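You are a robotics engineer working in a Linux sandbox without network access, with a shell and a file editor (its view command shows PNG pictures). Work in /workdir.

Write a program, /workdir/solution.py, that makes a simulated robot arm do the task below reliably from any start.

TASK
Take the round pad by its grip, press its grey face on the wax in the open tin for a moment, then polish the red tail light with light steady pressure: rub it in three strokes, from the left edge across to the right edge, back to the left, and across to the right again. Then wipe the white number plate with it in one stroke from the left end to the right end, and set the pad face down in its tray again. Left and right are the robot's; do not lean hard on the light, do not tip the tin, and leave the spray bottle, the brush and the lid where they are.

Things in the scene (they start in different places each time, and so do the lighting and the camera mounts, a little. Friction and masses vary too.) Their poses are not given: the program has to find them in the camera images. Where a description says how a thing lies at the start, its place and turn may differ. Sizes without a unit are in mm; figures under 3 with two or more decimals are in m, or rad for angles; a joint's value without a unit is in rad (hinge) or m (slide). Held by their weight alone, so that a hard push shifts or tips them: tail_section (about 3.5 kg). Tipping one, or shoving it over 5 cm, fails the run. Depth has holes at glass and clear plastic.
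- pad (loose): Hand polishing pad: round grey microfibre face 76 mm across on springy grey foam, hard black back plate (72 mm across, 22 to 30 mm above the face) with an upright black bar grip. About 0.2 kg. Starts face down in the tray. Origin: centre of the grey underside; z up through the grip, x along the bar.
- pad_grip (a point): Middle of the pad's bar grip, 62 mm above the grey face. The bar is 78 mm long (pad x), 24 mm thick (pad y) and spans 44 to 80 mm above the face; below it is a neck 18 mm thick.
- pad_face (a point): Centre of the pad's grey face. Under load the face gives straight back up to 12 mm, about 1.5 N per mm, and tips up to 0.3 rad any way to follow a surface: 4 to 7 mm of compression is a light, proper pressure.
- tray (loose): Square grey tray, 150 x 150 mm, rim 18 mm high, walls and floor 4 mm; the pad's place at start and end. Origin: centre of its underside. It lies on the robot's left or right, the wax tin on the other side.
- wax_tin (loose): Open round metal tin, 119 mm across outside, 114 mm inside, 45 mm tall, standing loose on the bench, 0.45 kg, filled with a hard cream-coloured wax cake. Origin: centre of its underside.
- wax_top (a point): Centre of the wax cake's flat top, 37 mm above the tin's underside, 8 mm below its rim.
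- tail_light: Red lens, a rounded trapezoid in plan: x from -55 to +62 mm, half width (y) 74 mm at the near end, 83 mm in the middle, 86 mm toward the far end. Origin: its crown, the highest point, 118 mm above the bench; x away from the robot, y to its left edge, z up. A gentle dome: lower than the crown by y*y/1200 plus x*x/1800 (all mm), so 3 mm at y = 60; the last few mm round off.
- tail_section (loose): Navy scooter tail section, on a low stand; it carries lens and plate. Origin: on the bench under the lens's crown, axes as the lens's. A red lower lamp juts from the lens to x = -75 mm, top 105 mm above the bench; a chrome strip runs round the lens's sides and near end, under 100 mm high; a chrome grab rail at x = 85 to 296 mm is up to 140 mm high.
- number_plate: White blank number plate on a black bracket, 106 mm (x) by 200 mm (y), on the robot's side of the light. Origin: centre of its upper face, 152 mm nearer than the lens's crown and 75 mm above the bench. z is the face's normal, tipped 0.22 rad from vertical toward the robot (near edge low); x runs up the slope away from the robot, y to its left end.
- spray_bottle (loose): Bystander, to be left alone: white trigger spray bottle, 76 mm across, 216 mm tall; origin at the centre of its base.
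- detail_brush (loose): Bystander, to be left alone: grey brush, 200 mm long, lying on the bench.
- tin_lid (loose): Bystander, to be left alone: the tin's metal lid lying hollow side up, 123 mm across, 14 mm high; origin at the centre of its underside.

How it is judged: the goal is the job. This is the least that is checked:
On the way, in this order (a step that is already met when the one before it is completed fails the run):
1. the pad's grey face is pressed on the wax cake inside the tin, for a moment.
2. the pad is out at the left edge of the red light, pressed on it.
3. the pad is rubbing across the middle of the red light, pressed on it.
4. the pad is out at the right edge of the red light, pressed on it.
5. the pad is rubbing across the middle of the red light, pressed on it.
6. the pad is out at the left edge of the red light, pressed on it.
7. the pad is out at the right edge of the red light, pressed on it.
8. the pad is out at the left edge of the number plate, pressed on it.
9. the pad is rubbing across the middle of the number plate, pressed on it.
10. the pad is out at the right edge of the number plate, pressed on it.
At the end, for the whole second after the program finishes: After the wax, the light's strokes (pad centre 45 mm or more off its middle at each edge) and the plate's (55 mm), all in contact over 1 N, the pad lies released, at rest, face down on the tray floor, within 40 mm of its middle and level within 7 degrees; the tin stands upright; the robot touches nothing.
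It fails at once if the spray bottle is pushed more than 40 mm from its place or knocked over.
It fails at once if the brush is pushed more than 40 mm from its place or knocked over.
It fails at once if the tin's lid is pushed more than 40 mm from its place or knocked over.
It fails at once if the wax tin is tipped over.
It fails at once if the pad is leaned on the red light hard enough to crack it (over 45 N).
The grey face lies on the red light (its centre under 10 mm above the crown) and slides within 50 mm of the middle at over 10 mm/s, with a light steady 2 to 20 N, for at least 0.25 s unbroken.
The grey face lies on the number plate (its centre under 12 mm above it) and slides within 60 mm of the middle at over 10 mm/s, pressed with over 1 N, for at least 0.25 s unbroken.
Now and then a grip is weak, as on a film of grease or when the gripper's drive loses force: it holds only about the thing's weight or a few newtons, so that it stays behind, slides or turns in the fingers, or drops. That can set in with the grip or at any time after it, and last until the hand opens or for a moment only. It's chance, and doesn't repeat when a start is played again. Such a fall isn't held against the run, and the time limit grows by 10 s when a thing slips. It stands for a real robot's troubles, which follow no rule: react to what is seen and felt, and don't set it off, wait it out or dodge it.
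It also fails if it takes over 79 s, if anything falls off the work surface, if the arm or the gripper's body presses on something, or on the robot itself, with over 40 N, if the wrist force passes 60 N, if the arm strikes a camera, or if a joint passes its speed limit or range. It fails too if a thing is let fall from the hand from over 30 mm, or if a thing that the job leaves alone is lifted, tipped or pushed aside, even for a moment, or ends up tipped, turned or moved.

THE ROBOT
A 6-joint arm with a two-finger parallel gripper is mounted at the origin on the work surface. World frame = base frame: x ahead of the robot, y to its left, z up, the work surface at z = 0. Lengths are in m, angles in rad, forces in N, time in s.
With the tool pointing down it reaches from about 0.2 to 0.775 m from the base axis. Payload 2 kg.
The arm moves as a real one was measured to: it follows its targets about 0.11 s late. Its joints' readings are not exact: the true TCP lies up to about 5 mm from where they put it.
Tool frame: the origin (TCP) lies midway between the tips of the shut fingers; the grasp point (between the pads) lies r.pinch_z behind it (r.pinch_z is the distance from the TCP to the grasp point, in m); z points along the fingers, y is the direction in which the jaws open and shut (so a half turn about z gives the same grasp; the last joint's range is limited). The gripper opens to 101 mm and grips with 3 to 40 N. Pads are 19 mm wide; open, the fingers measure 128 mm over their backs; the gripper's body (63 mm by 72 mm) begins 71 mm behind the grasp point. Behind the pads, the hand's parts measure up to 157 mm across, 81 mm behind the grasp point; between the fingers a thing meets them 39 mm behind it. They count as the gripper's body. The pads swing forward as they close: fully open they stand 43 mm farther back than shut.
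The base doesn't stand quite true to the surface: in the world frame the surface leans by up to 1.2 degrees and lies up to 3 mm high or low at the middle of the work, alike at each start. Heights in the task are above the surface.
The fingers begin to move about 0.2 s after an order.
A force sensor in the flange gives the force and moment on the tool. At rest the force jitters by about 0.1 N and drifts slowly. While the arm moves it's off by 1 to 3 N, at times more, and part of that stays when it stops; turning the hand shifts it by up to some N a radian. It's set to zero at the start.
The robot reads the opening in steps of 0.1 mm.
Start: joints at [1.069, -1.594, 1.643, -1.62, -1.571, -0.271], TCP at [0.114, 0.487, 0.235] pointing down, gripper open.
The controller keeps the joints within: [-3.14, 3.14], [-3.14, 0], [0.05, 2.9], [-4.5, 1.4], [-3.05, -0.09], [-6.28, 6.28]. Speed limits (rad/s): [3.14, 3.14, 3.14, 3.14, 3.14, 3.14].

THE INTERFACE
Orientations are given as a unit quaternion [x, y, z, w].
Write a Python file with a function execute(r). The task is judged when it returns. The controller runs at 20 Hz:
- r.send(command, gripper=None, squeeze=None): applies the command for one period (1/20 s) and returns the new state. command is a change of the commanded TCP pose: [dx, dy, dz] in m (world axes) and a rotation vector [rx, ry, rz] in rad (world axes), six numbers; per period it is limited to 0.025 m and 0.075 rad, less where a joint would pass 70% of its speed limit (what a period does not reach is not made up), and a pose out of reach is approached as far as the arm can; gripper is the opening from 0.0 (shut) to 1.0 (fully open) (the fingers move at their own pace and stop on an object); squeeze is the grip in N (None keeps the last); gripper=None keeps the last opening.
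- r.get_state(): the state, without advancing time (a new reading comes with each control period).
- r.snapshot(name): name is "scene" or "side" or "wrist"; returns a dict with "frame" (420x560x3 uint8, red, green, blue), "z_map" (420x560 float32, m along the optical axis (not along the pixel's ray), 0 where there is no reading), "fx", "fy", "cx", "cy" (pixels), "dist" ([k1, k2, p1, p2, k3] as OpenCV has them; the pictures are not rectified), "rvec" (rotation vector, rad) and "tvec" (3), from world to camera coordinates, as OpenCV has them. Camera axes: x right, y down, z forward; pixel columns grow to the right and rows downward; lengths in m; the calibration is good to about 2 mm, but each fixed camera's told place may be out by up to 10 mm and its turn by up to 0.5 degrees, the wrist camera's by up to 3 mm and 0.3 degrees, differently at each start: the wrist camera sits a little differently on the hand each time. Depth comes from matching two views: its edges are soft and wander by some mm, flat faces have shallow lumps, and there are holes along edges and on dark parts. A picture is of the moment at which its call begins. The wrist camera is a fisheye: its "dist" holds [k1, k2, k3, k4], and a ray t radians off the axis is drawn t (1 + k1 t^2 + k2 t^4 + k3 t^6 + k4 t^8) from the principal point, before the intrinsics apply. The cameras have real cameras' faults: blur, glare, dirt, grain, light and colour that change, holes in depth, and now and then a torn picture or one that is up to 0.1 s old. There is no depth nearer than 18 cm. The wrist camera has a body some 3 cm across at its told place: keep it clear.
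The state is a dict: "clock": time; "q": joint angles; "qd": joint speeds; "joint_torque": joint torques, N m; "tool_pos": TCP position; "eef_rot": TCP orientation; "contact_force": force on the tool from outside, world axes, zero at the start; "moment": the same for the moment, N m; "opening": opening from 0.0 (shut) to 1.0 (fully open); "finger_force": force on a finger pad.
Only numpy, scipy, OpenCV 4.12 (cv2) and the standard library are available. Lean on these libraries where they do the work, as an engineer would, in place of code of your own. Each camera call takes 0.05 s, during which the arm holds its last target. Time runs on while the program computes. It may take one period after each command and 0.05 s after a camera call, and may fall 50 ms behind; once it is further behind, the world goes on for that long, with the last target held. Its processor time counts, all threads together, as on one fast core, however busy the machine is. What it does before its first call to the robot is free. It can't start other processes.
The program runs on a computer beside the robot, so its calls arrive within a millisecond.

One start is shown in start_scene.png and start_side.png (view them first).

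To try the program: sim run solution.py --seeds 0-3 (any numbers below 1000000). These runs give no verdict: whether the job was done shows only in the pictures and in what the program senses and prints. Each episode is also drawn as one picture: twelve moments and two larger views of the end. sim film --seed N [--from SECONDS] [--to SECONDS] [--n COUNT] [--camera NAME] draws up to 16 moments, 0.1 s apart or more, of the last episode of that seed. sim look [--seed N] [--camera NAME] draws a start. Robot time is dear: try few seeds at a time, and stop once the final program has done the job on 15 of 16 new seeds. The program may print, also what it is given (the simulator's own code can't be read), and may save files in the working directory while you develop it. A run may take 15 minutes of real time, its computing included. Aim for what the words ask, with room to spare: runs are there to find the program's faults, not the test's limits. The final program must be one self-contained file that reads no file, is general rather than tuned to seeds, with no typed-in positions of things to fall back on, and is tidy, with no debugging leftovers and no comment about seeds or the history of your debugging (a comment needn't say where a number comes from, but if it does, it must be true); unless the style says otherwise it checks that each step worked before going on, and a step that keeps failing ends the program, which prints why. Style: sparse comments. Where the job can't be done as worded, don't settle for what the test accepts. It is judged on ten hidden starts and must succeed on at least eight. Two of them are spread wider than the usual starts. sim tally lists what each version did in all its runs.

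View /workdir/start_scene.png

View /workdir/start_side.png

```bash
cd /workdir; ls -la; sim --help; sim run --help; sim film --help; sim look --help; nproc; python3 -V
```

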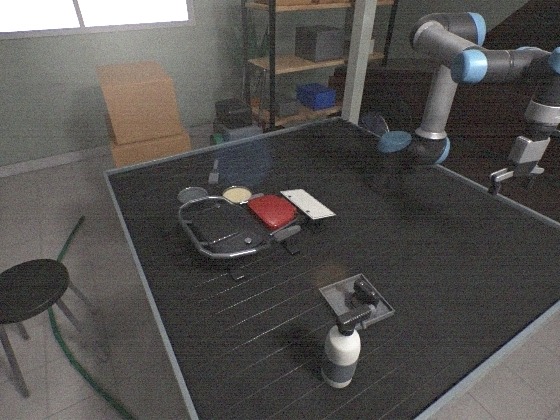

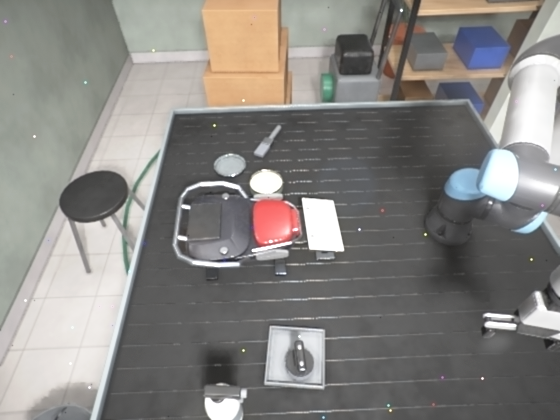

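```text
total 732
drwxr-xr-x  3 agent agent   4096 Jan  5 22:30 .
drwxr-xr-x 23 root  root    4096 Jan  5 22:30 ..
drwxr-xr-x  2 agent agent   4096 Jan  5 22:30 pics
-rw-r--r--  1 agent agent 469364 Jan  1  1970 start_scene.png
-rw-r--r--  1 agent agent 262749 Jan  1  1970 start_side.png
usage: sim [-h] {run,look,film,tally} ...

positional arguments:
  {run,look,film,tally}

options:
  -h, --help            show this help message and exit
usage: sim run [-h] [--seeds SEEDS] [--film] program

positional arguments:
  program

options:
  -h, --help     show this help message and exit
  --seeds SEEDS
  --film
usage: sim film [-h] [--seed SEED] [--from START] [--to STOP] [--n N]
                [--camera CAMERA]

options:
  -h, --help       show this help message and exit
  --seed SEED
  --from START
  --to STOP
  --n N
  --camera CAMERA
usage: sim look [-h] [--seed SEED] [--camera CAMERA]

options:
  -h, --help       show this help message and exit
  --seed SEED
  --camera CAMERA
4
Python 3.13.15
```

```bash
cd /workdir; for s in 1 2 3 4 5 6; do sim look --seed $s --camera side; done; sim look --seed 1 --camera wrist; sim look --seed 1; ls pics; sim tally; python3 -c "import cv2,scipy,matplotlib;print(1)"
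```

```text
picture: /workdir/pics/look_1.png
picture: /workdir/pics/look_2.png
picture: /workdir/pics/look_3.png
picture: /workdir/pics/look_4.png
picture: /workdir/pics/look_5.png
picture: /workdir/pics/look_6.png
picture: /workdir/pics/look_7.png
picture: /workdir/pics/look_8.png
look_1.png
look_2.png
look_3.png
look_4.png
look_5.png
look_6.png
look_7.png
look_8.png
no runs yet
Traceback (most recent call last):
  File "<string>", line 1, in <module>
    import cv2,scipy,matplotlib;print(1)
    ^^^^^^^^^^^^^^^^^^^^^^^^^^^
ModuleNotFoundError: No module named 'matplotlib'
```

```bash
cd /workdir; python3 -c "
import cv2,numpy as np
I=[cv2.imread(f'pics/look_{i}.png') for i in range(1,9)]
print([i.shape for i in I])
I.append(I[0]*0)
cv2.imwrite('m.png',np.vstack([np.hstack(I[i:i+3]) for i in (0,3,6)]))"
```

View /workdir/m.png

```text
[(420, 560, 3), (420, 560, 3), (420, 560, 3), (420, 560, 3), (420, 560, 3), (420, 560, 3), (420, 560, 3), (420, 560, 3)]
```

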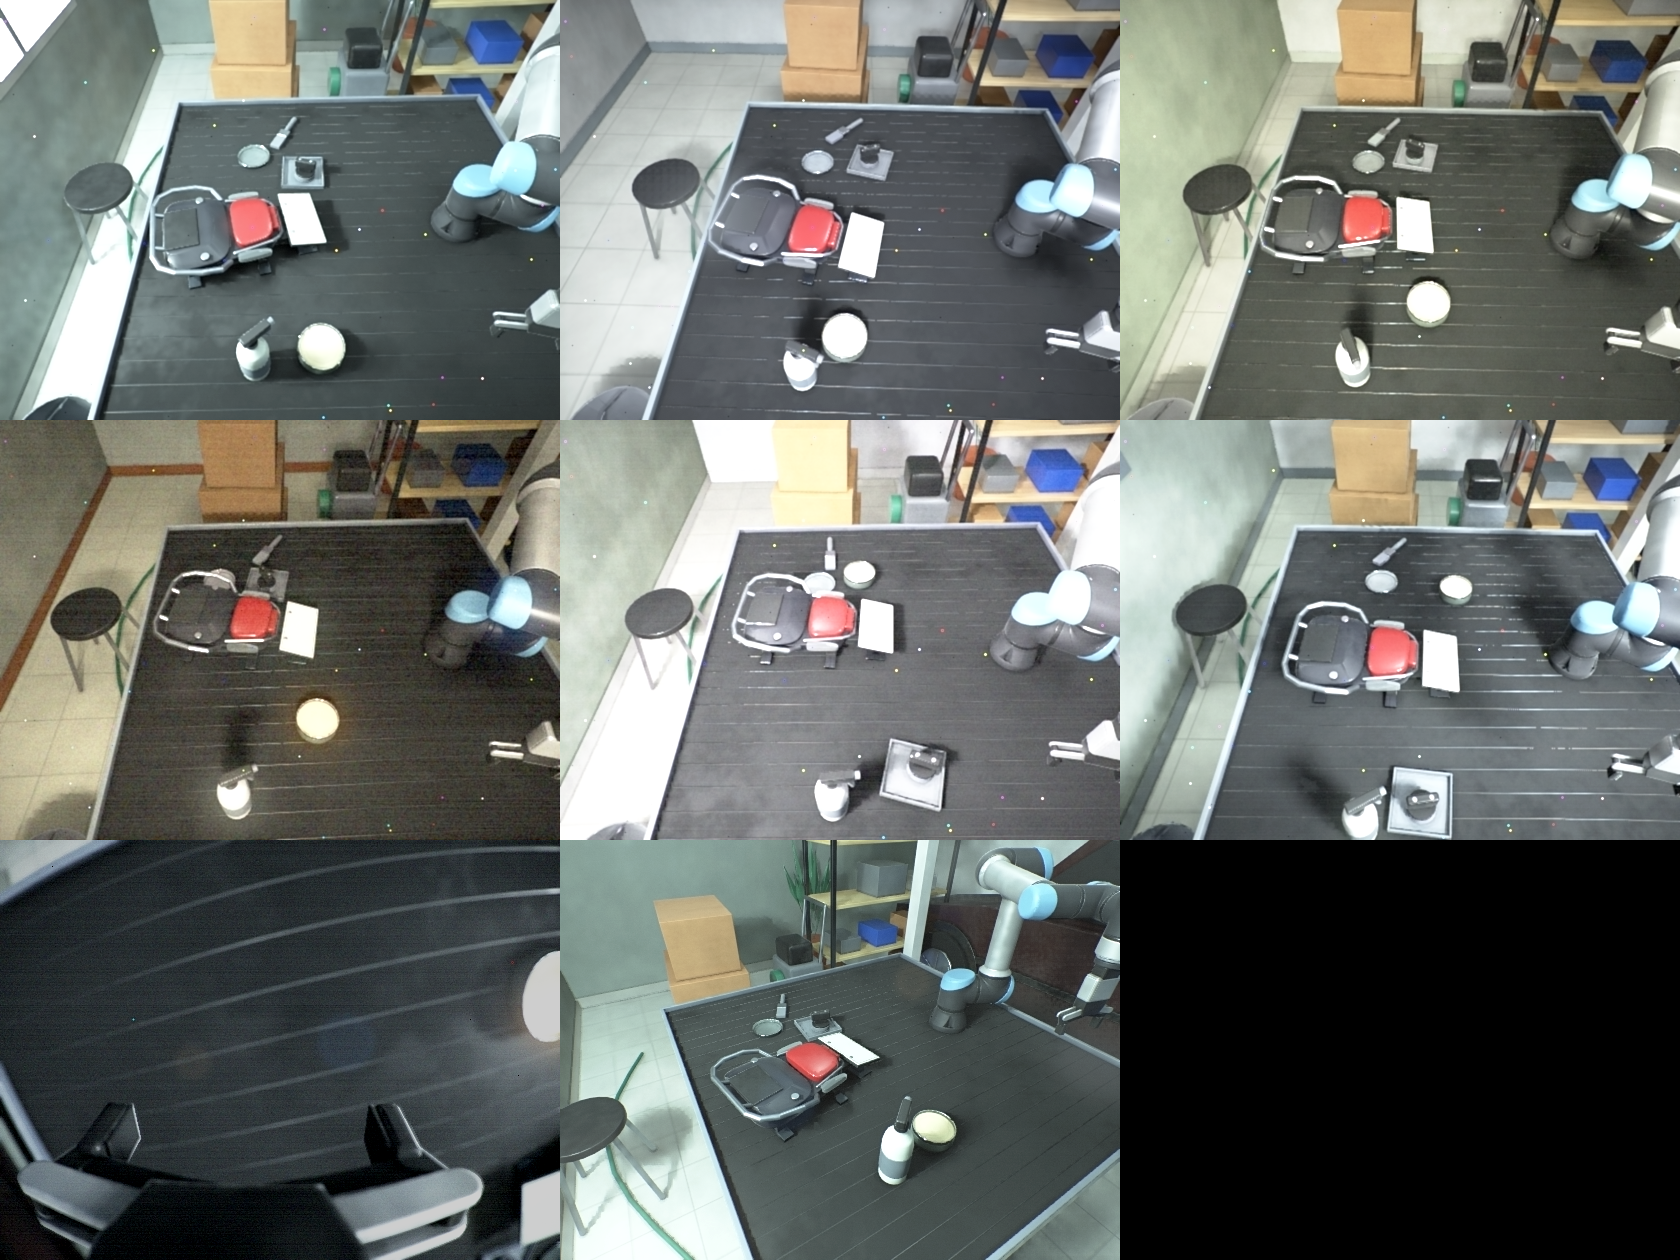

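```bash
cd /workdir; mkdir -p data; cat > rec0.py <<'E'
import numpy as np, pickle, time
from scipy.spatial.transform import Rotation as R
def execute(r):
    s=r.get_state(); print(s, r.pinch_z, dir(r))
    print(R.from_quat(s['eef_rot']).as_matrix())
    D={}
    for n in ('scene','side','wrist'):
        c=r.snapshot(n); D[n]=c
        Rm=R.from_rotvec(np.ravel(c['rvec'])).as_matrix(); p=-Rm.T@np.ravel(c['tvec'])
        print(n,{k:v for k,v in c.items() if k not in('frame','z_map')},p)
    Rt=R.from_quat(s['eef_rot']).as_matrix()
    print('cam in tool',Rt.T@(p-s['tool_pos']),Rt.T@Rm.T)
    pickle.dump(D,open(f'data/f_{time.time_ns()}.pkl','wb'))
E
sim run rec0.py --seeds 0; ls data
```

```text
seed 0: ran (1.45 s)
  peaks (forces smoothed over 0.04 s; joint_speed as a share of its limit): {'wrist_N': 0.03, 'joint_speed': 0.0}
  printed:
    {'clock': 0.0, 'q': array([ 1.068684, -1.593912,  1.643424, -1.6203  , -1.5708  , -0.271332]), 'qd': array([ 1.51175730e-03, -9.70432740e-04, -3.83526616e-03, -6.48882635e-04,
           -2.90118571e-03, -5.07159468e-05]), 'joint_torque': array([-5.49539500e-02, -2.09058546e+01, -2.25383205e+01, -2.47800354e+00,
           -9.59609348e-03,  2.08568433e-02]), 'tool_pos': array([0.11436959, 0.4867278 , 0.23498785]), 'eef_rot': array([ 7.83816698e-01,  6.20992258e-01, -3.12391985e-06,  3.30879314e-06]), 'contact_force': array([0., 0., 0.]), 'moment': array([-5.11991559e-05, -7.20388480e-04,  4.35770483e-04]), 'finger_force': 0.0, 'opening': 1.0} 0.015 ['Unreachable', '__class__', '__delattr__', '__dict__', '__dir__', '__doc__', '__eq__', '__format__', '__ge__', '__getattribute__', '__getstate__', '__gt__', '__hash__', '__init__', '__init_subclass__', '__le__', '__lt__', '__module__', '__ne__', '__new__', '__reduce__', '__reduce_ex__', '__repr__', '__setattr__', '__sizeof__', '__str__', '__subclasshook__', '__weakref__', 'get_state', 'pinch_z', 'send', 'snapshot']
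    [[ 2.28737232e-01  9.73488202e-01 -7.87691244e-07]
     [ 9.73488202e-01 -2.28737232e-01 -9.06683470e-06]
     [-9.00663092e-06  1.30711454e-06 -1.00000000e+00]]
    scene {'fx': 333.13, 'fy': 332.79749999999996, 'cx': 273.67249999999996, 'cy': 208.49375, 'dist': array([0., 0., 0., 0., 0.]), 'rvec': array([ 0.6610529 ,  2.53337922, -1.25815607]), 'tvec': array([ 0.48566459, -0.09666778,  1.44569303])} [1.0273015  0.81138944 0.78837928]
    side {'fx': 372.64500000000004, 'fy': 372.64500000000004, 'cx': 279.5, 'cy': 209.5, 'dist': array([-0.05,  0.06,  0.  ,  0.  ,  0.  ]), 'rvec': array([-0.04420176,  2.94045765, -1.07372526]), 'tvec': array([0.57672202, 0.08234678, 1.20153979])} [0.57963358 0.72446164 0.96034754]
    wrist {'fx': 366.8875, 'fy': 366.625, 'cx': 279.5, 'cy': 209.5, 'dist': array([-0.012,  0.   ,  0.   ,  0.   ]), 'rvec': array([-2.72984528,  0.31670817,  0.06420851]), 'tvec': array([-0.00999626,  0.38469598,  0.60334491])} [0.14449626 0.56945938 0.40859864]
    cam in tool [ 0.08742775  0.0104044  -0.17361156] [[-3.28422422e-04 -9.22838109e-01 -3.85187898e-01]
     [ 9.99999801e-01 -9.55065933e-05 -6.23813039e-04]
     [ 5.38890461e-04 -3.85188026e-01  9.22837957e-01]]
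1 run
f_1799188330465011842.pkl
```

```bash
cd /workdir; rm data/*; cat > rec0.py <<'E'
import numpy as np, pickle, time
def execute(r):
    D={n:r.snapshot(n) for n in ('scene','side')}
    f=f"data/t_{int(D['side']['frame'].sum())}.pkl"
    pickle.dump(D,open(f,'wb')); print('FILE',f)
E
cat > ren.py <<'E'
import sys,re,os
pre=sys.argv[1]
for l in sys.stdin:
    m=re.match(r'seed (\d+)',l)
    if m: s=m.group(1)
    m=re.search(r'FILE (\S+)',l)
    if m: os.rename(m.group(1),f'data/{pre}_{s}.pkl')
    else: print(l,end='')
E
sim run rec0.py --seeds 0-19 | python3 ren.py f | tail -3; ls data
cat > viz.py <<'E'
import numpy as np, cv2, pickle
from scipy.spatial.transform import Rotation as R
def cloud(c,fish=False):
    K=np.array([[c['fx'],0,c['cx']],[0,c['fy'],c['cy']],[0,0,1]])
    u,v=np.meshgrid(np.arange(560.),np.arange(420.)); p=np.stack([u,v],-1).reshape(-1,1,2)
    n=(cv2.fisheye.undistortPoints(p,K,np.array(c['dist'])) if fish else cv2.undistortPoints(p,K,np.array(c['dist']))).reshape(420,560,2)
    d=np.dstack([n,np.ones((420,560))])
    Rm=R.from_rotvec(np.ravel(c['rvec'])).as_matrix()
    return (d*c['z_map'][...,None]-np.ravel(c['tvec']))@Rm, c['z_map']>0
def top(c,fish=False,x0=0.2,x1=1.0,y0=-.6,y1=.6,res=.003,zm=.15):
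    P,ok=cloud(c,fish); col=c['frame'][ok][:,::-1]; P=P[ok]
    o=np.argsort(P[:,2]);P=P[o];col=col[o]
    i=((x1-P[:,0])/res).astype(int);j=((y1-P[:,1])/res).astype(int)
    H,W=int((x1-x0)/res),int((y1-y0)/res)
    k=(i>=0)&(i<H)&(j>=0)&(j<W)&(P[:,2]<.25)
    A=np.zeros((H,W,3),np.uint8);B=A.copy()
    A[i[k],j[k]]=col[k]; B[i[k],j[k]]=cv2.applyColorMap(np.clip((P[k,2]+.02)/zm*255,0,255).astype(np.uint8),cv2.COLORMAP_TURBO)[:,0]
    return np.hstack([A,B])
if __name__=='__main__':
    rows=[]
    for s in range(5):
        D=pickle.load(open(f'data/f_{s}.pkl','rb'))
        rows.append(np.hstack([top(D['side']),top(D['scene'])]))
    cv2.imwrite('m.png',np.vstack(rows))
    I=[cv2.resize(pickle.load(open(f'data/f_{s}.pkl','rb'))['side']['frame'][90:,100:460,::-1],None,fx=1,fy=1) for s in range(20)]
    cv2.imwrite('m2.png',np.vstack([np.hstack(I[i:i+5]) for i in range(0,20,5)]))
E
python3 viz.py
```

View /workdir/m.png

View /workdir/m2.png

```text
  peaks (forces smoothed over 0.04 s; joint_speed as a share of its limit): {'wrist_N': 0.03, 'joint_speed': 0.0}
  printed:
20 run
f_0.pkl
f_1.pkl
f_10.pkl
f_11.pkl
f_12.pkl
f_13.pkl
f_14.pkl
f_15.pkl
f_16.pkl
f_17.pkl
f_18.pkl
f_19.pkl
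f_2.pkl
f_3.pkl
f_4.pkl
f_5.pkl
f_6.pkl
f_7.pkl
f_8.pkl
f_9.pkl
```

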